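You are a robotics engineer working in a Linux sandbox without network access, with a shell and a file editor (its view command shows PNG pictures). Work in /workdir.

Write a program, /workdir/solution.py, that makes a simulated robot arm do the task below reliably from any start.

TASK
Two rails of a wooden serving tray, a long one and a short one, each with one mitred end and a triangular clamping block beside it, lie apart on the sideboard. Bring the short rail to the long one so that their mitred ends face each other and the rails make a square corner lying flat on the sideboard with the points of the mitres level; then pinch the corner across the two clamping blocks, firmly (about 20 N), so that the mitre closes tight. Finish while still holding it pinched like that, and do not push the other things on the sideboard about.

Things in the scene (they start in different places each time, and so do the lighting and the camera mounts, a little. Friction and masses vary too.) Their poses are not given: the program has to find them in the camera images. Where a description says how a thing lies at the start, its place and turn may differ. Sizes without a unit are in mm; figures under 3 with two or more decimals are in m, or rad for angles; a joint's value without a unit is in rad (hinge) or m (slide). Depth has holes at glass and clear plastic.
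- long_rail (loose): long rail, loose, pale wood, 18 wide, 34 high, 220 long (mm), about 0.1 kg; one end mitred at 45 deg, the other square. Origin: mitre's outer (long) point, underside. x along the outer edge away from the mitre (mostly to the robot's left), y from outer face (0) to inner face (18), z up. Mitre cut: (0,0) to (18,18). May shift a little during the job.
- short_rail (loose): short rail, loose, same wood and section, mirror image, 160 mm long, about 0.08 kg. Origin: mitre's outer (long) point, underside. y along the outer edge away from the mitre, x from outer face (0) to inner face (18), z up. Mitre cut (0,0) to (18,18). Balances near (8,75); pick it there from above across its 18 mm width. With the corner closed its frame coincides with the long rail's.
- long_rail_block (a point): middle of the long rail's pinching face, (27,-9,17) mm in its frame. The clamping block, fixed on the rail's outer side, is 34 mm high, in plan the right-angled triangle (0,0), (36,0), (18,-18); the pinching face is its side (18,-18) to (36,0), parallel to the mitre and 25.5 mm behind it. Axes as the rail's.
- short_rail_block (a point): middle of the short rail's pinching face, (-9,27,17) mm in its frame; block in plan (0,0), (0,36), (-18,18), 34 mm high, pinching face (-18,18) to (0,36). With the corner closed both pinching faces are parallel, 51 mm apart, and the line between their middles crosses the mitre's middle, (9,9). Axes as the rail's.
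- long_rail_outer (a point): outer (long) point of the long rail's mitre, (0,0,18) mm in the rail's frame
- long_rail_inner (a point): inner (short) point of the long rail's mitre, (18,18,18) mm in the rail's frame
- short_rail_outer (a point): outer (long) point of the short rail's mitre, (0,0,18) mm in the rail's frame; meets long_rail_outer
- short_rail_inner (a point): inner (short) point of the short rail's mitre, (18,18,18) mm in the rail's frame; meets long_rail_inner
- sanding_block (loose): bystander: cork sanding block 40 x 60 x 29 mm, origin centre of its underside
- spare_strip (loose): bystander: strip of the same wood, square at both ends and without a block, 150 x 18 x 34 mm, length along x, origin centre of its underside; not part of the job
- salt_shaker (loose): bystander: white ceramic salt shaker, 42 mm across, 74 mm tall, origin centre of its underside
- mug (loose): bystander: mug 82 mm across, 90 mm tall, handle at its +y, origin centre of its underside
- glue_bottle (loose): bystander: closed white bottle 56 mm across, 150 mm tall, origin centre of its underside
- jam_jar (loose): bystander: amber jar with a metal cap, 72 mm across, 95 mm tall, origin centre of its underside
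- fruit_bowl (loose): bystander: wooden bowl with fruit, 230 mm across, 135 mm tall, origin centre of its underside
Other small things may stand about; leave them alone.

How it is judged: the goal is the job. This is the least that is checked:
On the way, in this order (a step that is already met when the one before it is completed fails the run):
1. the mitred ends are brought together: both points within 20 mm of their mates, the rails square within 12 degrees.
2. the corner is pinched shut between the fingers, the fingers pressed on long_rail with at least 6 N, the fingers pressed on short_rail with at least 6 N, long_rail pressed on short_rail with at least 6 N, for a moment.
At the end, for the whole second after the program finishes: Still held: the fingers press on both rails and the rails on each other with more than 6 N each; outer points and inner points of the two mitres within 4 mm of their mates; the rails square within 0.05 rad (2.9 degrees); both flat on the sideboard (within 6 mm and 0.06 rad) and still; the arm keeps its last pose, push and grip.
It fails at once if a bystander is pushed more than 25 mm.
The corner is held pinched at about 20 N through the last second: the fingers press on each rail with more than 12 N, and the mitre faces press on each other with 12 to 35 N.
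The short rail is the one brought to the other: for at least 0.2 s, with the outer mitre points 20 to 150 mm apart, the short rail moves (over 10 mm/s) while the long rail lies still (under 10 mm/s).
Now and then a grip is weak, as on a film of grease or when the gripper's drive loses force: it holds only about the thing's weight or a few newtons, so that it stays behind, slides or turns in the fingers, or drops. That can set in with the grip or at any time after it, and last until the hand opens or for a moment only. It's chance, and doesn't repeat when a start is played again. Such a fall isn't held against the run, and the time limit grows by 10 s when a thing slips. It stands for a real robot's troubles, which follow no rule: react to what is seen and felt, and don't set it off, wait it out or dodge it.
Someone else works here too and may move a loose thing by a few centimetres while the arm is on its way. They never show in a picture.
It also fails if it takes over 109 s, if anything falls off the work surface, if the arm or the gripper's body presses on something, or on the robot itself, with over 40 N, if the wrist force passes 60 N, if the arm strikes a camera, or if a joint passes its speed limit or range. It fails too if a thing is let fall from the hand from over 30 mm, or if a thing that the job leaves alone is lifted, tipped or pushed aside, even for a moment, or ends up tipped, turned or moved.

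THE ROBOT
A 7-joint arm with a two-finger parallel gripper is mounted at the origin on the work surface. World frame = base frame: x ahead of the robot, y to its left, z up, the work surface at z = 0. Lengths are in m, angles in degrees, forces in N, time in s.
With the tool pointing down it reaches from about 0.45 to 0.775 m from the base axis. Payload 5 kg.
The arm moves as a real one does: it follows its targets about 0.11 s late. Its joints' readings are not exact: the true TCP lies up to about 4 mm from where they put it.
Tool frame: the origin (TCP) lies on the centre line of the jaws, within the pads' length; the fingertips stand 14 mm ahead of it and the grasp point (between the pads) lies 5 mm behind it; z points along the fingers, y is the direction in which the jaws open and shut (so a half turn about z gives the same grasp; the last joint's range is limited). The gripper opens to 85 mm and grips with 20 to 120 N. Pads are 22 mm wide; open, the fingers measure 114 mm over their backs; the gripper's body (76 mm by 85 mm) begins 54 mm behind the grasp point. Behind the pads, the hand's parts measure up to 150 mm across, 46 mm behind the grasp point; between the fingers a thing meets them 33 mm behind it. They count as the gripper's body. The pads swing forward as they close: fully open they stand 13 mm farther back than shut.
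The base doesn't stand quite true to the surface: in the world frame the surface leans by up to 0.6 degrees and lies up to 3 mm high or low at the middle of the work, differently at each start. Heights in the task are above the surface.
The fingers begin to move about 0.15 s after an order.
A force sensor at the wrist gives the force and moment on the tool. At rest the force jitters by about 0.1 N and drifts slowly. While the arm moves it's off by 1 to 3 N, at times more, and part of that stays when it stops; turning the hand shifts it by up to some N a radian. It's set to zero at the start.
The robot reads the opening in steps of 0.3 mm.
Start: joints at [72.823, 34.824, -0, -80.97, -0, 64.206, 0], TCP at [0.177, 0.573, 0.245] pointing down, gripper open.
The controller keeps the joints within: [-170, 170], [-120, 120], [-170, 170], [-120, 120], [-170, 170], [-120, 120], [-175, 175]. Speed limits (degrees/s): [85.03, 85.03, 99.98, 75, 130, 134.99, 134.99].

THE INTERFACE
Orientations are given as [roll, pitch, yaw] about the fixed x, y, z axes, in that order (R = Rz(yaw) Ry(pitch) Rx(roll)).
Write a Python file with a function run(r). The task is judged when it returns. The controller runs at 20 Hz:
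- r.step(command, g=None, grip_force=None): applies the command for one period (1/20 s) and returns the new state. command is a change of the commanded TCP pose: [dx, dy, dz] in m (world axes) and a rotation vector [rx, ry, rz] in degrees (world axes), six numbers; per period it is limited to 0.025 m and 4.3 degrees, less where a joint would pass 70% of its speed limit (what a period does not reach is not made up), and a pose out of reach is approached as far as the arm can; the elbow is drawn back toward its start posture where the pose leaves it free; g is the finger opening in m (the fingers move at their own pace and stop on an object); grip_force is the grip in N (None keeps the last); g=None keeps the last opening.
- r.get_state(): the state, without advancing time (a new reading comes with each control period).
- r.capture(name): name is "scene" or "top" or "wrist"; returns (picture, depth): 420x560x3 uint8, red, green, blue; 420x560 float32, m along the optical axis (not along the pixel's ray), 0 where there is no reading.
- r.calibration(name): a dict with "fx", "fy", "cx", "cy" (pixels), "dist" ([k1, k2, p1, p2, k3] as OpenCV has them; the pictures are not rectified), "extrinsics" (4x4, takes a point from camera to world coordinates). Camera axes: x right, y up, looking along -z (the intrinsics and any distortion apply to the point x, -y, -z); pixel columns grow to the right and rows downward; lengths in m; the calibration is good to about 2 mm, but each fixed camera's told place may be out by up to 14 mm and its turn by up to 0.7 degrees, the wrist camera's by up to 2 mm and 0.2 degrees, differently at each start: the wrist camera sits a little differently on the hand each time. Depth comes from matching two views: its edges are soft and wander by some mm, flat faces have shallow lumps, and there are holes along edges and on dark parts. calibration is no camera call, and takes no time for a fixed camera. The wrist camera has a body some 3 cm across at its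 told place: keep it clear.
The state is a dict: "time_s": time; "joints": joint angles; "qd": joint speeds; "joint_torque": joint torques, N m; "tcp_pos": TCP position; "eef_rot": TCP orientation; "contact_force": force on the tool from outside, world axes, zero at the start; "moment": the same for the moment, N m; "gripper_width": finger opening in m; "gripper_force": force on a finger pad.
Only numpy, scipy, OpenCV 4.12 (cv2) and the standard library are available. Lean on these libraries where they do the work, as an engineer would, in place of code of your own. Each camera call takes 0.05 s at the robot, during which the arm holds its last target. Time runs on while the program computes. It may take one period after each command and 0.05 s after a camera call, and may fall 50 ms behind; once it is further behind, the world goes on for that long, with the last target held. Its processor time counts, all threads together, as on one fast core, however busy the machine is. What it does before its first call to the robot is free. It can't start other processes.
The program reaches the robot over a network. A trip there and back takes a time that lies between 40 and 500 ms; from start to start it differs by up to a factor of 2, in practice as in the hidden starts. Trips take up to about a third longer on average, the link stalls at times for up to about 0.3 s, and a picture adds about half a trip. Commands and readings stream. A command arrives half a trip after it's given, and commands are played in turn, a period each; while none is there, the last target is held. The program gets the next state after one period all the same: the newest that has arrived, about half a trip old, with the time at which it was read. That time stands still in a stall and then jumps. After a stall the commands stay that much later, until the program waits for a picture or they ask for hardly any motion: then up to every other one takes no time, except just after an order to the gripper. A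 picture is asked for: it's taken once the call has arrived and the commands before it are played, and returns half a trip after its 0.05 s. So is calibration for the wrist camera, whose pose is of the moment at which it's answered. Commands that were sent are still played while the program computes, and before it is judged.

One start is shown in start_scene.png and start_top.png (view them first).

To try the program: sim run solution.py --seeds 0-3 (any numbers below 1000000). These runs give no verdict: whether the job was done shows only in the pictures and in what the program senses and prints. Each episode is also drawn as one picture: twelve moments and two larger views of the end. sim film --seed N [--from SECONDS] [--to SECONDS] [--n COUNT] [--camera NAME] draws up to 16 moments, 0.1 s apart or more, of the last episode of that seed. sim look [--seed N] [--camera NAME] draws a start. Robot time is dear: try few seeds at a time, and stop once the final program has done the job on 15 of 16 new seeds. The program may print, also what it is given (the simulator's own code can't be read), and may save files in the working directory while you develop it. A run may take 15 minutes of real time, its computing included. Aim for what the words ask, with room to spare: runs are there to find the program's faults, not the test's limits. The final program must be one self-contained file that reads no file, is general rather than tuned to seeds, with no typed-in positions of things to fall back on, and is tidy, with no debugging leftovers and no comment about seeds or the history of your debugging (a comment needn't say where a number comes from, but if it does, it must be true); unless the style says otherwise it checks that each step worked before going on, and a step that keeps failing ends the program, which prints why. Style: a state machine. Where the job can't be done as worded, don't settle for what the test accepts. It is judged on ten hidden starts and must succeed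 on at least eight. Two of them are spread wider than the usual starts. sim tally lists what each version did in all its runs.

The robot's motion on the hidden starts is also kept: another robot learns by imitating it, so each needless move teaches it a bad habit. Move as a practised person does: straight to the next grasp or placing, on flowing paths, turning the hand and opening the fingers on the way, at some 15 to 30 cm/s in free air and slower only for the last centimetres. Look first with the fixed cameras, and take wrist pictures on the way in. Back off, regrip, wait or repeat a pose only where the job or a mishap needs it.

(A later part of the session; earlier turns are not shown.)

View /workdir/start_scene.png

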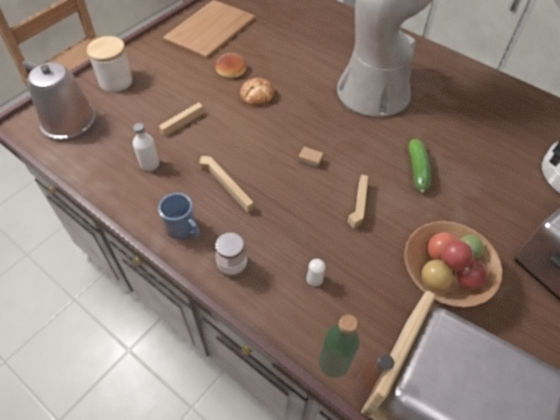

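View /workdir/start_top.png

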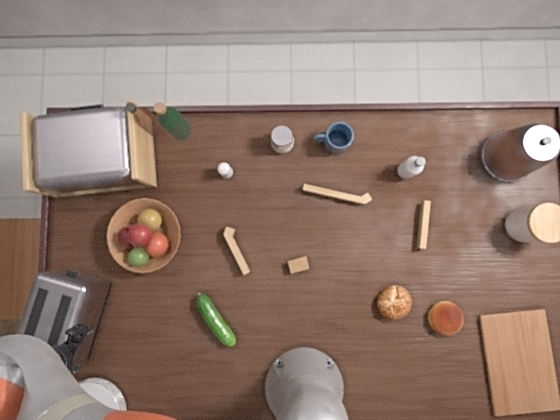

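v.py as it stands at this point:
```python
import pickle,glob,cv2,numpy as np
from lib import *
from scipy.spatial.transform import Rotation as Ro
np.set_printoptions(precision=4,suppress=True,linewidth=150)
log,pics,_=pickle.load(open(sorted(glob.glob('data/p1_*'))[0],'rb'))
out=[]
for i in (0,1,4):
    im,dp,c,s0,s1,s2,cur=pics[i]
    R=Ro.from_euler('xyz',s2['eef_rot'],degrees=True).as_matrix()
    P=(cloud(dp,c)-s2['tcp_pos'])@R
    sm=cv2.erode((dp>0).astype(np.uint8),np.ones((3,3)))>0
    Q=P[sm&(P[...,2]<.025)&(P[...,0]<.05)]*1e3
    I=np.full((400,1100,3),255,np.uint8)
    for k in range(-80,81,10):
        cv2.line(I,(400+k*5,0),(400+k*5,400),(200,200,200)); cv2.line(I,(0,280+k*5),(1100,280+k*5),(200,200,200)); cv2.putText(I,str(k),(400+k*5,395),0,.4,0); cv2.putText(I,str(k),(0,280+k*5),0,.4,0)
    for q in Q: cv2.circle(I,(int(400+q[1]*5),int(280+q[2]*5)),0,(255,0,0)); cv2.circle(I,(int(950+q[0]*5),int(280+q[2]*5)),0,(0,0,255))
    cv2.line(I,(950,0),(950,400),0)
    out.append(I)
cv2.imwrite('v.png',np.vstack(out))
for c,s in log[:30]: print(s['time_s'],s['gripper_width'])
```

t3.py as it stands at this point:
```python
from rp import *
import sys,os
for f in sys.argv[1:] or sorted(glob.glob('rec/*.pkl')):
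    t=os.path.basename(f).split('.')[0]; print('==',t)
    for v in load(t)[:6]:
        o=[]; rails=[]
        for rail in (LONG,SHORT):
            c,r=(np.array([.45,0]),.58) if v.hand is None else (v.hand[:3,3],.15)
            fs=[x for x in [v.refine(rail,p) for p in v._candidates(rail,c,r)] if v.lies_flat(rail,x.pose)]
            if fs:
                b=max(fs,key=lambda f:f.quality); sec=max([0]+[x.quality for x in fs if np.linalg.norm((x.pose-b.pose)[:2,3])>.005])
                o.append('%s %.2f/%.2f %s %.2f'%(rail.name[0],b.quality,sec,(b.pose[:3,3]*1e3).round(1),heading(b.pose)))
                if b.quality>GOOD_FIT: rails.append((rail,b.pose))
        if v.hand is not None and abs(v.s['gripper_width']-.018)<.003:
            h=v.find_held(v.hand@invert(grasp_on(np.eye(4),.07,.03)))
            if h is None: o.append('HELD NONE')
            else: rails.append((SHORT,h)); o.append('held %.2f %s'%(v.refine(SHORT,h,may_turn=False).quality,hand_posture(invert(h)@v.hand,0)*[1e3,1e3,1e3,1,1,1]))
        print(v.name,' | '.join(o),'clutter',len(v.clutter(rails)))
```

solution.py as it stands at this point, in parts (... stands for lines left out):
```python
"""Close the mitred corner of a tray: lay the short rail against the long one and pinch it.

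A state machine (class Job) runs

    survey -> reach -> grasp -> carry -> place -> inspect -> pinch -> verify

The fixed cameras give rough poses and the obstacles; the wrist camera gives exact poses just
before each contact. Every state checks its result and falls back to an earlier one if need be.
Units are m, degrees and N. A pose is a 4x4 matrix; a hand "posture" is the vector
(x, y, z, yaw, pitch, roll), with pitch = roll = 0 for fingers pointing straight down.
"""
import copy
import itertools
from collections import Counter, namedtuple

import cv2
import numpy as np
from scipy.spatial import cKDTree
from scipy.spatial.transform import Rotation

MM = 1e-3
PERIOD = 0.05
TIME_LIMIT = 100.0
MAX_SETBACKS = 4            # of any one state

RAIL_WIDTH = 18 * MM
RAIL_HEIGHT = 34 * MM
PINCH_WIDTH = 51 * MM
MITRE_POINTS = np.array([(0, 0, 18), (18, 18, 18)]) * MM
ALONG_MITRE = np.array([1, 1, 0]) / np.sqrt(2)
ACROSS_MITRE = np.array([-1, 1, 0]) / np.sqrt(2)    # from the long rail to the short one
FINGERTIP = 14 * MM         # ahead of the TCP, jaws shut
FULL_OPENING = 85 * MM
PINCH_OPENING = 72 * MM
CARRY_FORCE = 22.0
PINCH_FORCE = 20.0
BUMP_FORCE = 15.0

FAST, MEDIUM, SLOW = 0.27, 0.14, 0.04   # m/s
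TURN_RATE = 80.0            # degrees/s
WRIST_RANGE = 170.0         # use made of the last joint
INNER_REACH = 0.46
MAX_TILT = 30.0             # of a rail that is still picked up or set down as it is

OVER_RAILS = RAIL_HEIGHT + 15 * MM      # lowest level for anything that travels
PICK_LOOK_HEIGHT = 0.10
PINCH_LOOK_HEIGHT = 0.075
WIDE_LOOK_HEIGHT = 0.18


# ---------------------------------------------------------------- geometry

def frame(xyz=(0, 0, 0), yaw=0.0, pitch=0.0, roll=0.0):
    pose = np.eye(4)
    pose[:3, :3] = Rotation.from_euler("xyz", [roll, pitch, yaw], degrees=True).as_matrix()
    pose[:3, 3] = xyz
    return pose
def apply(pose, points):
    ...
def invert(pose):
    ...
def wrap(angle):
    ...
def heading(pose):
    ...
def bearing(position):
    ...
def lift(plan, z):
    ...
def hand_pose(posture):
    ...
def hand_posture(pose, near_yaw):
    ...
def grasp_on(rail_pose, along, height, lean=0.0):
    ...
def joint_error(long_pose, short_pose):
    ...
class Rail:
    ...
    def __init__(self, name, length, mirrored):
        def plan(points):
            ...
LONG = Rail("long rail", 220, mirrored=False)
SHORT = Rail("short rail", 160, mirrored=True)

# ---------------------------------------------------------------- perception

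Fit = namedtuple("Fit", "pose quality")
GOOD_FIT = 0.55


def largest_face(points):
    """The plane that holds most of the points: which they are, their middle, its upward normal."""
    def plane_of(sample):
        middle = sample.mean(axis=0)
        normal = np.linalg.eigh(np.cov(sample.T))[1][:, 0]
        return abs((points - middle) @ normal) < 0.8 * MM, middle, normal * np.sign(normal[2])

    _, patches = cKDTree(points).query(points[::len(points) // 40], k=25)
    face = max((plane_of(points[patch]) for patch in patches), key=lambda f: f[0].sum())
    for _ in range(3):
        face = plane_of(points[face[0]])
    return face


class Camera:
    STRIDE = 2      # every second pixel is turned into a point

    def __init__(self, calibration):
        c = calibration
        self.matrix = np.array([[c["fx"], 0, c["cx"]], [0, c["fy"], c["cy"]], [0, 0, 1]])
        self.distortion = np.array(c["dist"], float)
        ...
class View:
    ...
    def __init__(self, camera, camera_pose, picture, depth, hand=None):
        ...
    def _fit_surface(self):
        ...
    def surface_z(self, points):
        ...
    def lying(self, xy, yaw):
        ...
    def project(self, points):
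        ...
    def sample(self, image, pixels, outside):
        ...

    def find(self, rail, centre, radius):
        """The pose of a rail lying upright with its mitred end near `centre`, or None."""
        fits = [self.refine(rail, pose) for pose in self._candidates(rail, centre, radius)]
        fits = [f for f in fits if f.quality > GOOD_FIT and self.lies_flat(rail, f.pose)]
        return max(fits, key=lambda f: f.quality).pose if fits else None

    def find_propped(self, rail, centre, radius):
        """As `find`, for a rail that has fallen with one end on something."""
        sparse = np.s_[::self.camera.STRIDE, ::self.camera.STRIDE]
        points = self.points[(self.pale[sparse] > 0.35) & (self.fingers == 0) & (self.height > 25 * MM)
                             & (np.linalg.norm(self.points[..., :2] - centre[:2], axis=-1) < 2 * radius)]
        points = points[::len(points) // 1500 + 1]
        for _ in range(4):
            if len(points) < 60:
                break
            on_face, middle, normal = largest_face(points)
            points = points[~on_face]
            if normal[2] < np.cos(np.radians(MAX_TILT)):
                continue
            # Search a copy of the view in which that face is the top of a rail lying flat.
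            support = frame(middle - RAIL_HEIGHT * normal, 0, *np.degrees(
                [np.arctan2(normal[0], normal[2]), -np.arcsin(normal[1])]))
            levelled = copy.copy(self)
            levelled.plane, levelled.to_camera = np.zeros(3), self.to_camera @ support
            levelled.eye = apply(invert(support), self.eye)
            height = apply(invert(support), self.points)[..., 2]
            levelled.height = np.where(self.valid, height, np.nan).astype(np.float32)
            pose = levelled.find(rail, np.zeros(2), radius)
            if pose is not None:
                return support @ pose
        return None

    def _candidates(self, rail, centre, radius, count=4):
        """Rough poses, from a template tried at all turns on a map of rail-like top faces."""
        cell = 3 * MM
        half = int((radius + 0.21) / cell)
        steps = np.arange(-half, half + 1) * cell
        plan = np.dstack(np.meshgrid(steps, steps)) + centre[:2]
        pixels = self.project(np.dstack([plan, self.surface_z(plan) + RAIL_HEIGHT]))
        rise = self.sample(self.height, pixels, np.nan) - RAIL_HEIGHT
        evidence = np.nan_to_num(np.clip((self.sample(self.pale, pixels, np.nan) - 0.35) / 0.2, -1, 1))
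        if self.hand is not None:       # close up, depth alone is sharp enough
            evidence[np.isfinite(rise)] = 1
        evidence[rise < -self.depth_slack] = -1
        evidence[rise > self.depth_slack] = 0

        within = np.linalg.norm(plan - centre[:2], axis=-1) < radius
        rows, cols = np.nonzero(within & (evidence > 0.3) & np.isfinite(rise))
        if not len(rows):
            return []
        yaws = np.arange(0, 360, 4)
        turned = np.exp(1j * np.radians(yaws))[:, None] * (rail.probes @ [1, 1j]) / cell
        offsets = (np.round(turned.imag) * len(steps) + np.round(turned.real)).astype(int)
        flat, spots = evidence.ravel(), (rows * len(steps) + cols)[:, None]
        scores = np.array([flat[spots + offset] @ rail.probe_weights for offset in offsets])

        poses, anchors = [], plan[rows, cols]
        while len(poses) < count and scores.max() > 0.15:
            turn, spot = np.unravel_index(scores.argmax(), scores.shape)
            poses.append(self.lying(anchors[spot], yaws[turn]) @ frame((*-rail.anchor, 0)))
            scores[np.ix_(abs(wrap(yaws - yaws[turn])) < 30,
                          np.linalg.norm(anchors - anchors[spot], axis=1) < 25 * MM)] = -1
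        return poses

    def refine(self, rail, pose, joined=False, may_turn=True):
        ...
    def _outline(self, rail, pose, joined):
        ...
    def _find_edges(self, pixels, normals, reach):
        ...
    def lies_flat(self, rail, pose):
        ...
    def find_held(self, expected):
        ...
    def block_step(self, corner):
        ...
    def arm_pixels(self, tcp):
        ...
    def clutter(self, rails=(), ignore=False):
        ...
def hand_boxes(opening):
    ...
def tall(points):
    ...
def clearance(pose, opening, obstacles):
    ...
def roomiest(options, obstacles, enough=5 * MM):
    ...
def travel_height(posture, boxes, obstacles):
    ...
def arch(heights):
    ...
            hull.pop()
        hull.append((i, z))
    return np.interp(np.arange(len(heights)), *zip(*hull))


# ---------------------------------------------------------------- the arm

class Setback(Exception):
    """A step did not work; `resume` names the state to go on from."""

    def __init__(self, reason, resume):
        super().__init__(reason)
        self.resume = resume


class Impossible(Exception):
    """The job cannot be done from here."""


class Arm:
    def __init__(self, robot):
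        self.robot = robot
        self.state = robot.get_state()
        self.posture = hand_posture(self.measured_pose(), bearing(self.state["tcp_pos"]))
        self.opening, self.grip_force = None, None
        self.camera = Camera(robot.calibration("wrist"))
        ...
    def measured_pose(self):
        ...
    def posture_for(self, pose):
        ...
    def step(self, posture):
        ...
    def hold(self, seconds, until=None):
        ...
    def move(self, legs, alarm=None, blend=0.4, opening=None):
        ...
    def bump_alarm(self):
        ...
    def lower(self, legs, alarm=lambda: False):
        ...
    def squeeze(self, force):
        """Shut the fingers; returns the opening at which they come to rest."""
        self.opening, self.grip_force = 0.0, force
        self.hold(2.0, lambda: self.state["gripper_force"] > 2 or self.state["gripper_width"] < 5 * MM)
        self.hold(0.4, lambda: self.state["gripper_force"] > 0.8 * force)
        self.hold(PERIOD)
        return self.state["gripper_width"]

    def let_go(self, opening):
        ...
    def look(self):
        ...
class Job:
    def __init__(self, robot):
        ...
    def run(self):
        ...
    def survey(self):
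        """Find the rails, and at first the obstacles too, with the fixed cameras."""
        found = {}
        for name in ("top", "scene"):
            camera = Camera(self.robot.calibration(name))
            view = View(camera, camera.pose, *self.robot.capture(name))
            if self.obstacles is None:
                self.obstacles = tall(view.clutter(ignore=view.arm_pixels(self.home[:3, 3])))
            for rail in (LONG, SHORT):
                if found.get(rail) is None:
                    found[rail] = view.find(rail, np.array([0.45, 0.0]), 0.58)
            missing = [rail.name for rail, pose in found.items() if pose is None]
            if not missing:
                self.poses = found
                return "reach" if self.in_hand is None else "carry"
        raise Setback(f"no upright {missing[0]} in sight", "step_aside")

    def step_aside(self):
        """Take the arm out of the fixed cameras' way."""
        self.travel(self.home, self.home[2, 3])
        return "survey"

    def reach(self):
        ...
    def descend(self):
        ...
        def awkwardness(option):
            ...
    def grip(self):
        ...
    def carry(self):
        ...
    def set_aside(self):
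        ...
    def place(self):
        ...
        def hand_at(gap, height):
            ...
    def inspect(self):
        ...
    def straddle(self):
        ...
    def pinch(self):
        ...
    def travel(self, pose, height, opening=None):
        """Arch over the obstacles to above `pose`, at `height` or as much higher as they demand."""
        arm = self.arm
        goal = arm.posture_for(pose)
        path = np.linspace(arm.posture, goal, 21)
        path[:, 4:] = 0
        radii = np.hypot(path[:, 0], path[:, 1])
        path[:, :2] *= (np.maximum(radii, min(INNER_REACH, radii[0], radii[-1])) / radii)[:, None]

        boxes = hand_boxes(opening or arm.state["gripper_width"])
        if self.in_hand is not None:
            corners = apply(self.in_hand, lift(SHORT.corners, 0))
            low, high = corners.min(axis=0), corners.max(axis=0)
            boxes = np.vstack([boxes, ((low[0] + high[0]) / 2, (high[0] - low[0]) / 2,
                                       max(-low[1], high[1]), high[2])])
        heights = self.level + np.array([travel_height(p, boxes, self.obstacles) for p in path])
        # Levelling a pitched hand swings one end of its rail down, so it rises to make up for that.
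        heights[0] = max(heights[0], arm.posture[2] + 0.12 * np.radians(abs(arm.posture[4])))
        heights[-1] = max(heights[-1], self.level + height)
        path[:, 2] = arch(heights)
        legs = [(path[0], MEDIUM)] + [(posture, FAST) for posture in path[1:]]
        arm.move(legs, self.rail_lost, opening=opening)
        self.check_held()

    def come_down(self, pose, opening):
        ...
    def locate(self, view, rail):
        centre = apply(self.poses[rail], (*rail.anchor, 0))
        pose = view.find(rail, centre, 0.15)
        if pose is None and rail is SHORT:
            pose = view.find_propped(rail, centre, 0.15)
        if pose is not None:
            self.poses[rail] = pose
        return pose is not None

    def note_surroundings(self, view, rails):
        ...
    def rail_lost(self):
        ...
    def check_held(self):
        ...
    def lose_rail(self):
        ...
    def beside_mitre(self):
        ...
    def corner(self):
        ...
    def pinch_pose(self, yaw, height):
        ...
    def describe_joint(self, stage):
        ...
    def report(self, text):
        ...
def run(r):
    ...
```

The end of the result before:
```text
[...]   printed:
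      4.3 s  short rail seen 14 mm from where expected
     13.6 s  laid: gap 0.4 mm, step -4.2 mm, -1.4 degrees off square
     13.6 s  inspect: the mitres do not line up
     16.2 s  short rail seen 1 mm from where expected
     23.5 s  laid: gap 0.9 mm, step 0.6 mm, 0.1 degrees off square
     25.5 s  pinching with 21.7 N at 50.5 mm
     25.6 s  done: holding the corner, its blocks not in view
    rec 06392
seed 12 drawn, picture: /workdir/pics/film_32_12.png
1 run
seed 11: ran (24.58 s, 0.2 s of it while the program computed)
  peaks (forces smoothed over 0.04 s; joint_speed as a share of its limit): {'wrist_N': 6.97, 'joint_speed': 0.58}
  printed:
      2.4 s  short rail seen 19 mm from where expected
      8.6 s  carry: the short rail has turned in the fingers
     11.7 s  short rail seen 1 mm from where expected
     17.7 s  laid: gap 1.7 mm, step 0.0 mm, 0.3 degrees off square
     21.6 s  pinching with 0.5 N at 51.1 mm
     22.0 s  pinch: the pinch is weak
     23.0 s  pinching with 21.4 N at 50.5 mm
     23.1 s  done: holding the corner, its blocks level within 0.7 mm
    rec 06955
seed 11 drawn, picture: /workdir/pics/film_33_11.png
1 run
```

```bash
cd /workdir; cat > v.py <<'E'
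import pickle,numpy as np,cv2
rows=[]
for t in ('06631','06179'):
    L=pickle.load(open('rec/%s.pkl'%t,'rb')); a=[x[0] for k,n,x in L if k=='capture' and n=='wrist']; b=[x[0] for k,n,x in L if k=='capture' and n=='scene']
    rows.append(np.hstack([a[1],a[2],b[0]]))
cv2.imwrite('v.png',np.vstack(rows)[:,:,::-1])
E
python3 v.py
```

View /workdir/v.png

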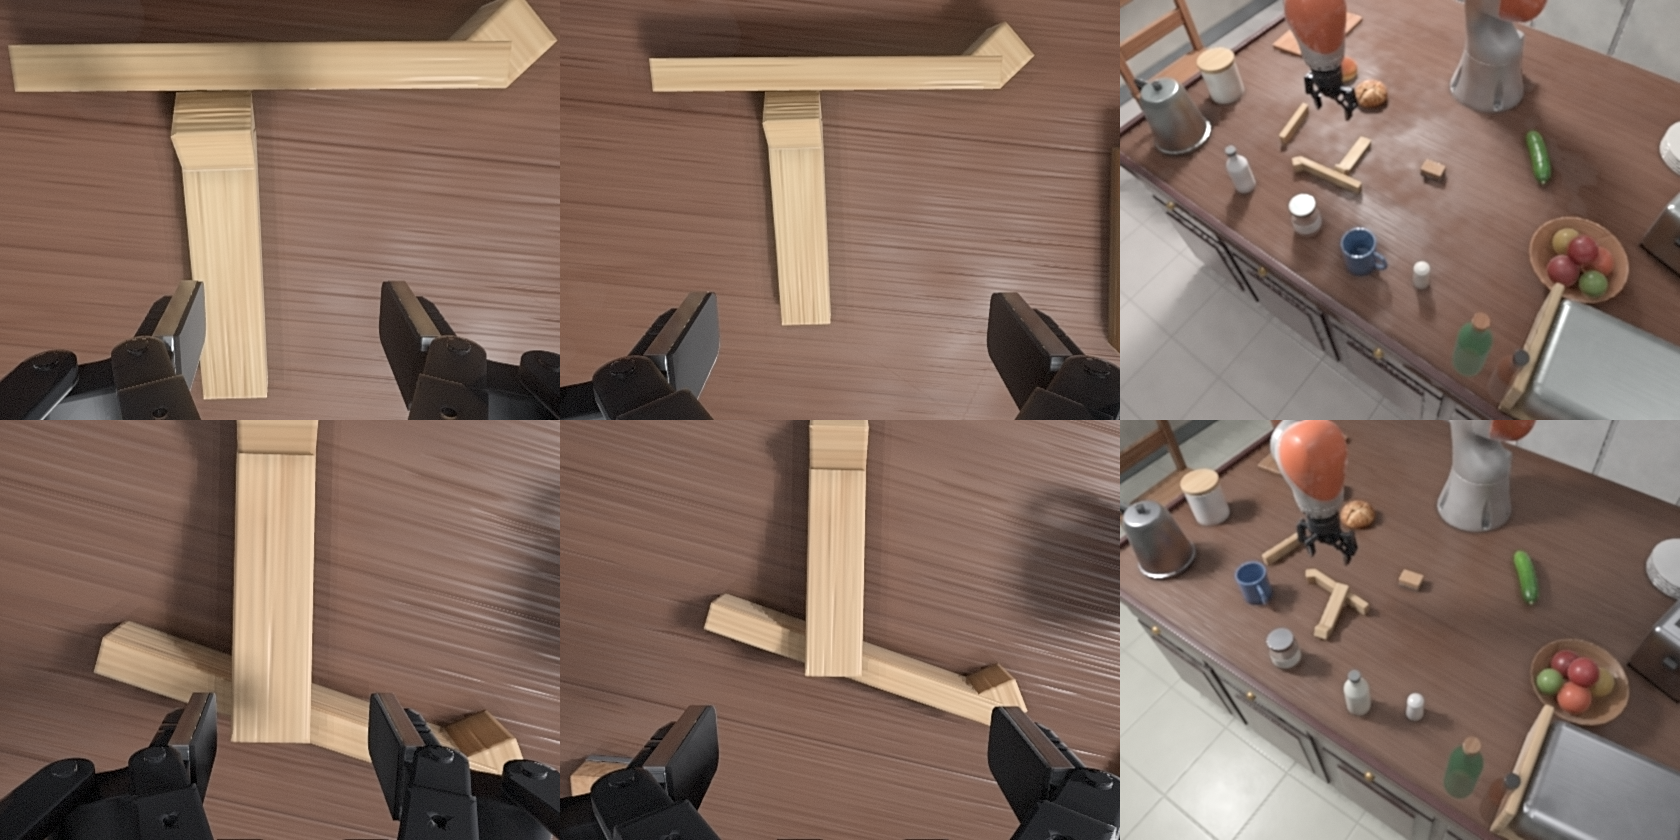

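```bash
cd /workdir; python3 - <<'E'
s=open('solution.py').read()
def rep(a,b):
    global s
    assert s.count(a)==1,(s.count(a),a); s=s.replace(a,b)
def cut(a,b,new=''):
    global s
    i=s.index(a); j=s.index(b,i); s=s[:i]+new+s[j:]
cut("    def find_propped(","    def _candidates(")
cut("def largest_face(","class Camera:")
rep("import copy\n",""); rep("from scipy.spatial import cKDTree\n","")
cut("        centre = apply(self.poses[rail], (*rail.anchor, 0))","        if pose is not None:\n            self.poses","        pose = view.find(rail, apply(self.poses[rail], (*rail.anchor, 0)), 0.15)\n")
rep("# of a rail that is still picked up or set down as it is","# of a held rail that is still set down without a fresh grip")
cut("        # Levelling a pitched hand","        heights[-1] =","        heights[0] = max(heights[0], arm.posture[2])\n")
rep("MAX_SETBACKS = 4 ","MAX_SETBACKS = 3 ")
rep('self.state["gripper_force"] > 2 or','self.state["gripper_force"] > 1 or')
cut("        found = {}\n","    def step_aside",'''        missing = [LONG, SHORT] if self.in_hand is None else [LONG]
        for name in ("top", "scene"):
            camera = Camera(self.robot.calibration(name))
            view = View(camera, camera.pose, *self.robot.capture(name))
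            if self.obstacles is None:
                self.obstacles = tall(view.clutter(ignore=view.arm_pixels(self.home[:3, 3])))
            for rail in list(missing):
                pose = view.find(rail, *WORK_AREA)
                if pose is not None:
                    self.poses[rail] = pose
                    missing.remove(rail)
            if not missing:
                return "reach" if self.in_hand is None else "carry"
        raise Setback(f"the {missing[0].name} is hidden or does not stand upright", "step_aside")

''')
rep("INNER_REACH = 0.46\n","INNER_REACH = 0.46\nWORK_AREA = np.array([0.45, 0.0]), 0.65     # centre and radius of the search for the rails\n")
rep("    survey -> reach -> grasp -> carry -> place -> inspect -> pinch -> verify\n","    survey -> reach -> descend -> grip -> carry -> place -> inspect -> straddle -> pinch\n")
rep("""before each contact. Every state checks its result and falls back to an earlier one if need be.
""","""before each contact. Every state checks its result and falls back to an earlier one if need be
(step_aside and set_aside serve only such recoveries).

""")
i=s.index("class Setback("); j=s.index("class Arm:"); ex=s[i:j]; s=s[:i]+s[j:]
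rep("# ---------------------------------------------------------------- geometry",ex+"# ---------------------------------------------------------------- geometry")
open('solution.py','w').write(s)
E
cat solution.py; python3 t3.py 05752 06179 | cut -c1-200; awk 'length>110' solution.py
```

```text
"""Close the mitred corner of a tray: lay the short rail against the long one and pinch it.

A state machine (class Job) runs

    survey -> reach -> descend -> grip -> carry -> place -> inspect -> straddle -> pinch

The fixed cameras give rough poses and the obstacles; the wrist camera gives exact poses just
before each contact. Every state checks its result and falls back to an earlier one if need be
(step_aside and set_aside serve only such recoveries).

Units are m, degrees and N. A pose is a 4x4 matrix; a hand "posture" is the vector
(x, y, z, yaw, pitch, roll), with pitch = roll = 0 for fingers pointing straight down.
"""
import itertools
from collections import Counter, namedtuple

import cv2
import numpy as np
from scipy.spatial.transform import Rotation

MM = 1e-3
PERIOD = 0.05
TIME_LIMIT = 100.0
MAX_SETBACKS = 3            # of any one state

RAIL_WIDTH = 18 * MM
RAIL_HEIGHT = 34 * MM
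PINCH_WIDTH = 51 * MM
MITRE_POINTS = np.array([(0, 0, 18), (18, 18, 18)]) * MM
ALONG_MITRE = np.array([1, 1, 0]) / np.sqrt(2)
ACROSS_MITRE = np.array([-1, 1, 0]) / np.sqrt(2)    # from the long rail to the short one

FINGERTIP = 14 * MM         # ahead of the TCP, jaws shut
FULL_OPENING = 85 * MM
PINCH_OPENING = 72 * MM
CARRY_FORCE = 22.0
PINCH_FORCE = 20.0
BUMP_FORCE = 15.0

FAST, MEDIUM, SLOW = 0.27, 0.14, 0.04   # m/s
TURN_RATE = 80.0            # degrees/s
WRIST_RANGE = 170.0         # use made of the last joint
INNER_REACH = 0.46
WORK_AREA = np.array([0.45, 0.0]), 0.65     # centre and radius of the search for the rails
MAX_TILT = 30.0             # of a held rail that is still set down without a fresh grip

OVER_RAILS = RAIL_HEIGHT + 15 * MM      # lowest level for anything that travels
PICK_LOOK_HEIGHT = 0.10
PINCH_LOOK_HEIGHT = 0.075
WIDE_LOOK_HEIGHT = 0.18


class Setback(Exception):
    """A step did not work; `resume` names the state to go on from."""

    def __init__(self, reason, resume):
        super().__init__(reason)
        self.resume = resume


class Impossible(Exception):
    """The job cannot be done from here."""


# ---------------------------------------------------------------- geometry

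def frame(xyz=(0, 0, 0), yaw=0.0, pitch=0.0, roll=0.0):
    pose = np.eye(4)
    pose[:3, :3] = Rotation.from_euler("xyz", [roll, pitch, yaw], degrees=True).as_matrix()
    pose[:3, 3] = xyz
    return pose


def apply(pose, points):
    return np.asarray(points) @ pose[:3, :3].T + pose[:3, 3]


def invert(pose):
    return np.linalg.inv(pose)


def wrap(angle):
    return (angle + 180) % 360 - 180


def heading(pose):
    return np.degrees(np.arctan2(pose[1, 0], pose[0, 0]))


def bearing(position):
    return np.degrees(np.arctan2(position[1], position[0]))


def lift(plan, z):
    """Points in plan as 3-D points at height z."""
    return np.column_stack([plan, np.broadcast_to(z, len(plan))])


def hand_pose(posture):
    return frame(posture[:3], posture[3], posture[4], posture[5] + 180)


def hand_posture(pose, near_yaw):
    roll, pitch, yaw = Rotation.from_matrix(pose[:3, :3]).as_euler("xyz", degrees=True)
    return np.array([*pose[:3, 3], near_yaw + wrap(yaw - near_yaw), pitch, wrap(roll - 180)])


def grasp_on(rail_pose, along, height, lean=0.0):
    """Hand pose across the short rail, the camera toward its mitre."""
    return rail_pose @ frame((RAIL_WIDTH / 2, along, height), -90, 0, 180 + lean)


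def joint_error(long_pose, short_pose):
    """Gap across the mitre, step along it, and the corner's departure from square."""
    relative = invert(long_pose) @ short_pose
    miss = (apply(relative, MITRE_POINTS) - MITRE_POINTS).mean(axis=0)
    return miss @ ACROSS_MITRE, miss @ ALONG_MITRE, heading(relative)


class Rail:
    """A rail with its block: an upright prism, and sample points for finding it."""

    def __init__(self, name, length, mirrored):
        def plan(points):
            points = np.array(points, float) * MM
            return points[:, ::-1] if mirrored else points

        self.name = name
        self.corners = plan([(0, 0), (18, -18), (36, 0), (length, 0), (length, 18), (18, 18)])
        self.spine = plan([(x, 9) for x in range(20, length - 3, 8)])
        self.anchor = plan([(40, 9)])[0]

        block = plan([(12, -5), (18, -11), (24, -5), (18, -3)])
        beside = plan([(x, y) for x in range(48, length, 14) for y in (-7, 25)])
        ends = plan([(length + 8, 9), (length + 14, 9), (18, -27), (2, -14), (34, -14), (20, 25)])
        self.probes = np.vstack([self.spine, block, beside, ends]) - self.anchor
        weights = np.repeat([1, 2, -0.5, -1], [len(p) for p in (self.spine, block, beside, ends)])
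        self.probe_weights = weights / abs(weights).sum()

        points, normals, sides = [], [], []
        for side, (a, b) in enumerate(zip(self.corners, np.roll(self.corners, -1, axis=0))):
            size = np.linalg.norm(b - a)
            u = (b - a) / size
            spacing = 1.5 * MM if size < 2 * RAIL_WIDTH else 3 * MM
            for s in np.arange(3 * MM, size - 2.5 * MM, spacing):
                points.append(a + s * u)
                normals.append((-u[1], u[0]) if mirrored else (u[1], -u[0]))
                sides.append(side)
        self.edge_points = np.array(points)
        self.edge_normals = lift(normals, 0)
        self.on_block = np.isin(sides, (0, 1))
        self.on_mitre = np.isin(sides, 5)


LONG = Rail("long rail", 220, mirrored=False)
SHORT = Rail("short rail", 160, mirrored=True)


# ---------------------------------------------------------------- perception

Fit = namedtuple("Fit", "pose quality")
GOOD_FIT = 0.55


class Camera:
    STRIDE = 2      # every second pixel is turned into a point

    def __init__(self, calibration):
        c = calibration
        self.matrix = np.array([[c["fx"], 0, c["cx"]], [0, c["fy"], c["cy"]], [0, 0, 1]])
        self.distortion = np.array(c["dist"], float)
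        self.pose = np.array(c["extrinsics"], float)
        grid = np.dstack(np.meshgrid(np.arange(0.0, 560, self.STRIDE),
                                     np.arange(0.0, 420, self.STRIDE)))
        plane = cv2.undistortPoints(grid.reshape(-1, 1, 2), self.matrix, self.distortion)
        plane = plane.reshape(grid.shape)
        self.rays = np.dstack([plane[..., 0], -plane[..., 1], -np.ones(grid.shape[:2])])


class View:
    """One picture with depth, placed in the world; `hand` is the TCP pose of a wrist picture."""

    def __init__(self, camera, camera_pose, picture, depth, hand=None):
        self.camera, self.hand = camera, hand
        self.eye, self.to_camera = camera_pose[:3, 3], invert(camera_pose)
        depth = depth[::camera.STRIDE, ::camera.STRIDE]
        self.valid = depth > 0
        self.points = apply(camera_pose, camera.rays * depth[..., None])
        self.plane = self._fit_surface()
        height = self.points[..., 2] - self.surface_z(self.points)
        self.height = np.where(self.valid, height, np.nan).astype(np.float32)
        self.pixel_size = self.eye[2] / camera.matrix[0, 0]
        self.depth_slack = max(6 * MM, 0.018 * self.eye[2])

        # How like pale wood each pixel is, with the sideboard at 0. Close up, yellowness tells the
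        # two apart in shadow and glare alike; from afar brightness is needed for sharp edges.
        mix = (0, 4, -3.6) if hand is not None else (1.1, 1.1, -1.65)
        pale = picture.astype(np.float32) @ np.float32(mix)
        board, sparse = abs(self.height) < 5 * MM, np.s_[::camera.STRIDE, ::camera.STRIDE]
        self.pale = (pale - np.median(pale[sparse][board])) / np.float32(np.median(picture[sparse][board, 1]))

        fingers = np.zeros(depth.shape, np.uint8)
        if hand is not None:
            self.in_hand = apply(invert(hand), self.points)
            x, y, z = np.moveaxis(self.in_hand, -1, 0)
            pads = (abs(x) < 14 * MM) & (abs(y) < 65 * MM) & (z < FINGERTIP + 4 * MM)
            links = (abs(x) < 25 * MM) & (abs(y) < 85 * MM) & (z < -25 * MM)
            fingers[self.valid & (pads | links)] = 1
        self.fingers = cv2.dilate(fingers, np.ones((9, 9), np.uint8))

    def _fit_surface(self):
        points = self.points[::3, ::3][self.valid[::3, ::3]]
        points = points[abs(points[:, 2]) < 25 * MM]
        if len(points) < 100:
            raise Setback("the sideboard is not in view", "survey")
        terms = lift(points[:, :2], 1)
        error = points[:, 2] - np.median(points[:, 2])
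        for _ in range(5):
            near = abs(error) < max(3.5 * np.median(abs(error)), 0.3 * MM)
            plane = np.linalg.lstsq(terms[near], points[near, 2], rcond=None)[0]
            error = points[:, 2] - terms @ plane
        return plane

    def surface_z(self, points):
        return points[..., :2] @ self.plane[:2] + self.plane[2]

    def lying(self, xy, yaw):
        """The pose of a thing that lies flat on the sideboard."""
        slope_x, slope_y = np.degrees(self.plane[:2])
        return frame((*xy, self.surface_z(xy)), 0, -slope_x, slope_y) @ frame(yaw=yaw)

    def project(self, points):
        p = apply(self.to_camera, points)
        x, y = p[..., 0] / -p[..., 2], p[..., 1] / p[..., 2]
        k1, k2, p1, p2, k3 = self.camera.distortion
        r2 = np.minimum(x * x + y * y, 1.0)
        radial = 1 + r2 * (k1 + r2 * (k2 + r2 * k3))
        u = x * radial + 2 * p1 * x * y + p2 * (r2 + 2 * x * x)
        v = y * radial + 2 * p2 * x * y + p1 * (r2 + 2 * y * y)
        return np.stack([u, v], -1) * self.camera.matrix.diagonal()[:2] + self.camera.matrix[:2, 2]

    def sample(self, image, pixels, outside):
        """Read a full-size (interpolated) or strided (nearest) image at pixel positions."""
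        full = image.shape == self.pale.shape
        where = pixels[None] if pixels.ndim == 2 else pixels
        where = (where / (1 if full else self.camera.STRIDE)).astype(np.float32)
        values = cv2.remap(image, where, None, cv2.INTER_LINEAR if full else cv2.INTER_NEAREST,
                           borderMode=cv2.BORDER_CONSTANT, borderValue=outside)
        return values.reshape(pixels.shape[:-1])

    def find(self, rail, centre, radius):
        """The pose of a rail lying upright with its mitred end near `centre`, or None."""
        fits = [self.refine(rail, pose) for pose in self._candidates(rail, centre, radius)]
        fits = [f for f in fits if f.quality > GOOD_FIT and self.lies_flat(rail, f.pose)]
        return max(fits, key=lambda f: f.quality).pose if fits else None

    def _candidates(self, rail, centre, radius, count=4):
        """Rough poses, from a template tried at all turns on a map of rail-like top faces."""
        cell = 3 * MM
        half = int((radius + 0.21) / cell)
        steps = np.arange(-half, half + 1) * cell
        plan = np.dstack(np.meshgrid(steps, steps)) + centre[:2]
        pixels = self.project(np.dstack([plan, self.surface_z(plan) + RAIL_HEIGHT]))
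        rise = self.sample(self.height, pixels, np.nan) - RAIL_HEIGHT
        evidence = np.nan_to_num(np.clip((self.sample(self.pale, pixels, np.nan) - 0.35) / 0.2, -1, 1))
        if self.hand is not None:       # close up, depth alone is sharp enough
            evidence[np.isfinite(rise)] = 1
        evidence[rise < -self.depth_slack] = -1
        evidence[rise > self.depth_slack] = 0

        within = np.linalg.norm(plan - centre[:2], axis=-1) < radius
        rows, cols = np.nonzero(within & (evidence > 0.3) & np.isfinite(rise))
        if not len(rows):
            return []
        yaws = np.arange(0, 360, 4)
        turned = np.exp(1j * np.radians(yaws))[:, None] * (rail.probes @ [1, 1j]) / cell
        offsets = (np.round(turned.imag) * len(steps) + np.round(turned.real)).astype(int)
        flat, spots = evidence.ravel(), (rows * len(steps) + cols)[:, None]
        scores = np.array([flat[spots + offset] @ rail.probe_weights for offset in offsets])

        poses, anchors = [], plan[rows, cols]
        while len(poses) < count and scores.max() > 0.15:
            turn, spot = np.unravel_index(scores.argmax(), scores.shape)
            poses.append(self.lying(anchors[spot], yaws[turn]) @ frame((*-rail.anchor, 0)))
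            scores[np.ix_(abs(wrap(yaws - yaws[turn])) < 30,
                          np.linalg.norm(anchors - anchors[spot], axis=1) < 25 * MM)] = -1
        return poses

    def refine(self, rail, pose, joined=False, may_turn=True):
        """Slide and turn a rail in its own plane until its outline lies on the picture's edges.

        With `joined` the mitre is left out, as the other rail lies against it.
        """
        stiffness = np.diag([0.02, 0.02, 0.02 if may_turn else 1e5, 5])
        for search in (6 * MM, 3 * MM, 1.5 * MM):
            local, normals, upper, on_block = self._outline(rail, pose, joined)
            if len(local) < 20:
                return Fit(pose, 0.0)
            pixels = self.project(apply(pose, local))
            shift, found = self._find_edges(pixels, normals, max(search / self.pixel_size, 2.5))

            # Unknowns: two shifts in mm, a turn in degrees, and the outline's bloom in pixels.
            nudges = frame((MM, 0, 0)), frame((0, MM, 0)), frame(yaw=1)
            slopes = [((self.project(apply(pose @ n, local)) - pixels) * normals).sum(1) for n in nudges]
            terms = np.column_stack([*slopes, np.ones(len(local))])
            weights = np.where(upper, 1.0, 0.4)     # lower edges are dim and lie in shadow
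            change, misfit = np.zeros(4), shift
            for scale in (4, 2, 1, 0.6, 0.6):
                weighted = terms.T * (found * weights / (1 + (misfit / scale) ** 2))
                change = np.linalg.solve(weighted @ terms + stiffness, weighted @ shift)
                misfit = shift - terms @ change
            pose = pose @ frame((*change[:2] * MM, 0), change[2])

        agrees = found & (abs(misfit) < np.clip(1.5 * MM / self.pixel_size, 0.6, 2.0))
        share = np.average(agrees, weights=weights)
        block_share = agrees[on_block].sum() / max(on_block.sum(), 10)
        return Fit(pose, min(share, (share + block_share) / 2, 2 * block_share))

    def _outline(self, rail, pose, joined):
        """Visible points of the silhouette in the rail's frame, and its normals in the picture."""
        eye = apply(invert(pose), self.eye)
        upper = ((eye[:2] - rail.edge_points) * rail.edge_normals[:, :2]).sum(1) < 0
        local = lift(rail.edge_points, upper * RAIL_HEIGHT)
        pixels = self.project(apply(pose, local))
        along = self.project(apply(pose, local + np.cross((0, 0, MM), rail.edge_normals))) - pixels
        normals = along[:, ::-1] * (-1, 1) / np.linalg.norm(along, axis=1, keepdims=True)
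        keep = self.sample(self.fingers, pixels + 3 * normals, 1) == 0
        keep &= ~(self.sample(self.height, pixels, np.nan)
                  > pose[2, 3] - self.surface_z(pose[:3, 3]) + RAIL_HEIGHT + 25 * MM)
        if joined:
            keep &= ~rail.on_mitre
        return local[keep], normals[keep], upper[keep], rail.on_block[keep]

    def _find_edges(self, pixels, normals, reach):
< truncated lines 335-594 >
...n_hand = None         # pose of the short rail in the tool frame
        self.jaws = None            # opening with which the fingers last came down
        self.pinch_yaw = None       # of the hand, in the corner's frame

    def run(self):
        state, setbacks = "survey", Counter()
        try:
            while state != "done":
                if self.arm.state["time_s"] > TIME_LIMIT:
                    raise Impossible("out of time")
                try:
                    state = getattr(self, state)()
                except Setback as setback:
                    self.report(f"{state}: {setback}")
                    setbacks[state] += 1
                    if setbacks[state] > MAX_SETBACKS:
                        raise Impossible(f"{state} keeps failing: {setback}") from None
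                    state = setback.resume
        except Impossible as reason:
            self.report(f"stopped, job not done: {reason}")

    # ---- states

    def survey(self):
        """Find the rails, and at first the obstacles too, with the fixed cameras."""
        missing = [LONG, SHORT] if self.in_hand is None else [LONG]
        for name in ("top", "scene"):
            camera = Camera(self.robot.calibration(name))
            view = View(camera, camera.pose, *self.robot.capture(name))
            if self.obstacles is None:
                self.obstacles = tall(view.clutter(ignore=view.arm_pixels(self.home[:3, 3])))
            for rail in list(missing):
                pose = view.find(rail, *WORK_AREA)
                if pose is not None:
                    self.poses[rail] = pose
                    missing.remove(rail)
            if not missing:
                return "reach" if self.in_hand is None else "carry"
        raise Setback(f"the {missing[0].name} is hidden or does not stand upright", "step_aside")

    def step_aside(self):
        """Take the arm out of the fixed cameras' way."""
        self.travel(self.home, self.home[2, 3])
        return "survey"

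    def reach(self):
        """Go above the short rail and locate it exactly."""
        above = grasp_on(self.poses[SHORT], 65 * MM, 0)
        for height in (PICK_LOOK_HEIGHT, WIDE_LOOK_HEIGHT):
            self.travel(above, height, FULL_OPENING)
            view = self.arm.look()
            if self.locate(view, SHORT):
                self.note_surroundings(view, [(SHORT, self.poses[SHORT])])
                miss = invert(above) @ grasp_on(self.poses[SHORT], 65 * MM, 0)
                self.report(f"short rail seen {np.hypot(*miss[:2, 3]) / MM:.0f} mm from where expected")
                if np.hypot(*miss[:2, 3]) < 60 * MM and abs(heading(miss)) < 45:
                    return "descend"
                raise Setback("the short rail has moved", "reach")
        raise Setback("the short rail is not where it was", "survey")

    def descend(self):
        """Bring the fingers down round the short rail, keeping clear of its neighbours."""
        def awkwardness(option):
            along, height, opening, lean = option
            return abs(along - 75) / 10 + (height - 24) / 6 + (46 - opening) / 12 + abs(lean)

        options = sorted(itertools.product((75, 65, 55), (24, 30, 36), (46, 35, 28), (0, 6, -6, 12, -12)),
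                         key=awkwardness)
        options = ((grasp_on(self.poses[SHORT], along * MM, height * MM, lean), opening * MM)
                   for along, height, opening, lean in options)
        (pose, opening), room = roomiest(options, self.nearby)
        if room < -2 * MM:
            raise Impossible("no room for the fingers beside the short rail")
        if not self.come_down(pose, opening):
            raise Setback("the fingers met something above the short rail", "reach")
        return "grip"

    def grip(self):
        width = self.arm.squeeze(CARRY_FORCE)
        if abs(width - RAIL_WIDTH) > 3 * MM:
            self.arm.let_go(self.jaws)
            raise Setback(f"the fingers shut to {width / MM:.1f} mm, not on the rail", "reach")
        if self.arm.state["gripper_force"] < CARRY_FORCE / 2:
            self.arm.let_go(self.jaws)
            raise Setback("the grip is weak", "grip")
        hand = hand_pose(self.arm.posture)
        _, along, height = apply(invert(self.poses[SHORT]), hand[:3, 3])
        self.in_hand = invert(grasp_on(np.eye(4), along, height))
        return "carry"

    def carry(self):
        """Take the short rail to the open side of the long one's mitre, and see both at once."""
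        for height in (0.0, WIDE_LOOK_HEIGHT):
            self.travel(self.beside_mitre(), height)
            view = self.arm.look()
            self.check_held()
            if self.locate(view, LONG):
                break
        else:
            raise Setback("the long rail is not where it was", "survey")
        held = view.find_held(view.hand @ self.in_hand)
        if held is None or held[2, 2] < np.cos(np.radians(MAX_TILT)):
            raise Setback("the short rail has turned in the fingers", "set_aside")
        self.in_hand = invert(view.hand) @ held
        self.note_surroundings(view, [(SHORT, held), (LONG, self.poses[LONG])])
        return "place"

    def set_aside(self):
        """Put the short rail down near the long one, to grip it afresh."""
        arm = self.arm
        down = arm.posture_for(self.beside_mitre())
        down[2] += self.in_hand[2, 3] + 2 * MM
        above = np.r_[down[:2], arm.posture[2], down[3:]]
        bump = arm.bump_alarm()
        arm.move([(above, MEDIUM), (down, SLOW)], lambda: bump() or self.rail_lost())
        self.lose_rail()
        arm.let_go(2 * RAIL_WIDTH)
        return "reach"

    def place(self):
        """Set the short rail down with its mitre just short of the long rail's, and let go."""
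        def hand_at(gap, height):
            return self.poses[LONG] @ frame(gap * ACROSS_MITRE + (0, 0, height)) @ invert(self.in_hand)

        arm, final = self.arm, hand_at(1 * MM, 0.7 * MM)
        (_, opening), room = roomiest([(final, opening * MM) for opening in (36, 30, 25)], self.nearby)
        if room < -2 * MM:
            raise Impossible("something stands where the short rail belongs")

        arrived = arm.lower([(arm.posture_for(hand_at(10 * MM, RAIL_HEIGHT + 10 * MM)), MEDIUM),
                             (arm.posture_for(hand_at(4 * MM, 9 * MM)), MEDIUM),
                             (arm.posture_for(final), SLOW)], self.rail_lost)
        self.check_held()
        if not arrived:
            raise Setback("the short rail met something on the way down", "carry")
        self.poses[SHORT], self.in_hand = final @ self.in_hand, None
        arm.let_go(opening)
        return "inspect"

    def inspect(self):
        """Go above the corner and check how the rails lie."""
        (pose, _), _ = roomiest([(self.pinch_pose(yaw, 18 * MM), PINCH_OPENING) for yaw in (-135, 45)],
                                self.obstacles, enough=20 * MM)
        self.pinch_yaw = heading(invert(self.poses[LONG]) @ pose)
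        self.travel(pose, PINCH_LOOK_HEIGHT, PINCH_OPENING)
        view = self.arm.look()
        for rail in (LONG, SHORT):
            fit = view.refine(rail, view.lying(self.poses[rail][:2, 3], heading(self.poses[rail])), joined=True)
            if fit.quality > GOOD_FIT and view.lies_flat(rail, fit.pose):
                self.poses[rail] = fit.pose
            elif not self.locate(view, rail):
                raise Setback(f"the {rail.name} is not at the corner", "reach")
        self.note_surroundings(view, self.poses.items())
        gap, step, skew = self.describe_joint("laid")
        if gap > 7 * MM or abs(step) > 2 * MM or abs(skew) > 3:
            raise Setback("the mitres do not line up", "reach")
        return "straddle"

    def straddle(self):
        """Bring the fingers down beside the two blocks."""
        options = [(self.pinch_pose(self.pinch_yaw, height * MM), opening)
                   for height in (18, 25, 31) for opening in (PINCH_OPENING, PINCH_OPENING - 8 * MM)]
        (pose, opening), room = roomiest(options, self.nearby)
        if room < -2 * MM:
            raise Impossible("no room for the fingers beside the blocks")
        if not self.come_down(pose, opening):
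            raise Setback("the fingers met something above the corner", "inspect")
        return "pinch"

    def pinch(self):
        """Pinch the corner shut, and check it by sight and by feel."""
        arm = self.arm
        arm.squeeze(PINCH_FORCE)
        view = arm.look()
        width, force = arm.state["gripper_width"], arm.state["gripper_force"]
        self.report(f"pinching with {force:.1f} N at {width / MM:.1f} mm")
        if force < 0.75 * PINCH_FORCE and width > PINCH_WIDTH - 2 * MM:
            arm.let_go(width + 8 * MM)
            raise Setback("the pinch is weak", "pinch")

        step = view.block_step(self.corner())
        if abs(width - PINCH_WIDTH) > 1.2 * MM or (step is not None and step > 2.5 * MM):
            arm.let_go(self.jaws)
            raise Setback("the corner has not closed true", "inspect")
        arm.hold(2 * PERIOD)
        if arm.state["gripper_force"] < 0.75 * PINCH_FORCE:
            arm.let_go(width + 8 * MM)
            raise Setback("the pinch has slackened", "pinch")
        seen = "not in view" if step is None else f"level within {step / MM:.1f} mm"
        self.report(f"done: holding the corner, its blocks {seen}")
        return "done"

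    # ---- shared steps

    def travel(self, pose, height, opening=None):
        """Arch over the obstacles to above `pose`, at `height` or as much higher as they demand."""
        arm = self.arm
        goal = arm.posture_for(pose)
        path = np.linspace(arm.posture, goal, 21)
        path[:, 4:] = 0
        radii = np.hypot(path[:, 0], path[:, 1])
        path[:, :2] *= (np.maximum(radii, min(INNER_REACH, radii[0], radii[-1])) / radii)[:, None]

        boxes = hand_boxes(opening or arm.state["gripper_width"])
        if self.in_hand is not None:
            corners = apply(self.in_hand, lift(SHORT.corners, 0))
            low, high = corners.min(axis=0), corners.max(axis=0)
            boxes = np.vstack([boxes, ((low[0] + high[0]) / 2, (high[0] - low[0]) / 2,
                                       max(-low[1], high[1]), high[2])])
        heights = self.level + np.array([travel_height(p, boxes, self.obstacles) for p in path])
        heights[0] = max(heights[0], arm.posture[2])
        heights[-1] = max(heights[-1], self.level + height)
        path[:, 2] = arch(heights)
        legs = [(path[0], MEDIUM)] + [(posture, FAST) for posture in path[1:]]
        arm.move(legs, self.rail_lost, opening=opening)
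        self.check_held()

    def come_down(self, pose, opening):
        """Line up above the rails, then go in along the fingers."""
        arm = self.arm
        arm.opening = self.jaws = opening
        rise = 42 * MM
        midway = hand_pose(arm.posture)
        midway[2, 3] = pose[2, 3] + rise
        width = arm.state["gripper_width"]
        if min(clearance(p, width, self.nearby) for p in (pose @ frame((0, 0, -rise / 2)), midway)) < 10 * MM:
            # A tight spot: stay up until the hand is lined up and the fingers have narrowed.
            rise = max(rise, arm.posture[2] - pose[2, 3])
            arm.move([(arm.posture_for(pose @ frame((0, 0, -rise))), 0.1)])
        return arm.lower([(arm.posture_for(pose @ frame((0, 0, -back))), speed)
                          for back, speed in ((rise, MEDIUM), (12 * MM, 0.1), (0, 0.06))])

    def locate(self, view, rail):
        pose = view.find(rail, apply(self.poses[rail], (*rail.anchor, 0)), 0.15)
        if pose is not None:
            self.poses[rail] = pose
        return pose is not None

    def note_surroundings(self, view, rails):
        clutter = view.clutter(rails)
        self.level = view.surface_z(self.arm.posture)
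        self.obstacles = np.vstack([self.obstacles, tall(clutter)])
        self.nearby = lift(clutter[:, :2], clutter[:, 2] + view.surface_z(clutter))

    def rail_lost(self):
        return self.in_hand is not None and self.arm.state["gripper_width"] < RAIL_WIDTH - 4 * MM

    def check_held(self):
        if self.rail_lost():
            self.lose_rail()
            raise Setback("the short rail has slipped out", "reach")

    def lose_rail(self):
        """Expect the short rail under the place where the hand last had it."""
        pose = self.arm.measured_pose() @ self.in_hand
        self.poses[SHORT], self.in_hand = frame((*pose[:2, 3], self.level), heading(pose)), None

    def beside_mitre(self):
        """Hand pose, at the sideboard's level, that holds the short rail just clear of the long one."""
        return grasp_on(self.poses[LONG] @ frame((-35 * MM, 0, 0)), 63 * MM, 0)

    def corner(self):
        """The frame that the rails will share once they are pinched together."""
        relative = invert(self.poses[LONG]) @ self.poses[SHORT]
        return self.poses[LONG] @ frame(relative[:3, 3] / 2, heading(relative) / 2)

    def pinch_pose(self, yaw, height):
        """Hand pose across the blocks, a little toward their points so that the pads miss the rails."""
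        centre = (RAIL_WIDTH / 2, RAIL_WIDTH / 2, height) - 2 * MM * ALONG_MITRE
        return self.corner() @ frame(centre, yaw, 0, 180)

    def describe_joint(self, stage):
        gap, step, skew = joint_error(self.poses[LONG], self.poses[SHORT])
        self.report(f"{stage}: gap {gap / MM:.1f} mm, step {step / MM:.1f} mm, {skew:.1f} degrees off square")
        return gap, step, skew

    def report(self, text):
        print(f"{self.arm.state['time_s']:5.1f} s  {text}")


def run(r):
    Job(r).run()
== 05752
top l 0.96/0.14 [ 604.2 -196.1    7.5] 61.31 | s 0.96/0.21 [423.8 484.7  10.9] 165.00 clutter 4774
scene l 0.75/0.14 [ 579.7 -206.1   -3.8] 61.50 | s 0.64/0.29 [403.2 476.5  -3.7] 165.66 clutter 6674
wrist l 0.14/0.07 [367.5 290.2   3.2] 75.85 | s 0.80/0.14 [413.1 471.4   3.9] 165.87 clutter 1708
wrist l 0.99/0.19 [ 569.5 -235.     1.6] 61.51 | s 0.11/0.00 [ 617.2 -130.1    1.2] 159.49 | held 0.85 [ 12.07  75.34  34.91 -90.02   0.13 -10.98] clutter 0
wrist l 0.99/0.57 [ 569.  -233.1    1.6] 61.26 | s 0.94/0.54 [ 567.8 -234.2    1.6] 61.26 clutter 0
wrist s 0.00/0.00 [ 606.2 -223.8    1.5] 87.84 clutter 59
== 06179
top l 1.00/0.14 [ 526.4 -248.7  -10.3] 84.40 | s 0.99/0.29 [490.6 377.9  -2.8] -176.63 clutter 4853
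wrist l 0.14/0.07 [489.8 362.5   6.9] -87.49 | s 0.95/0.14 [506.4 362.8   7. ] -176.69 clutter 10
wrist  clutter 1737
wrist l 0.88/0.00 [ 540.  -261.7    2.9] 84.49 | s 0.00/0.00 [ 553.  -124.5    3.5] 174.66 clutter 1026
top l 0.23/0.21 [113.7 231.2  -2.9] 26.99 | s 0.64/0.23 [112.4 230.   -2.9] -54.38 clutter 6209
scene l 0.60/0.34 [ 551.  -261.9   -5.4] 85.18 | s 0.48/0.47 [698.9 -95.3  -3.4] 110.26 clutter 7404
            fit = view.refine(rail, view.lying(self.poses[rail][:2, 3], heading(self.poses[rail])), joined=True)
```

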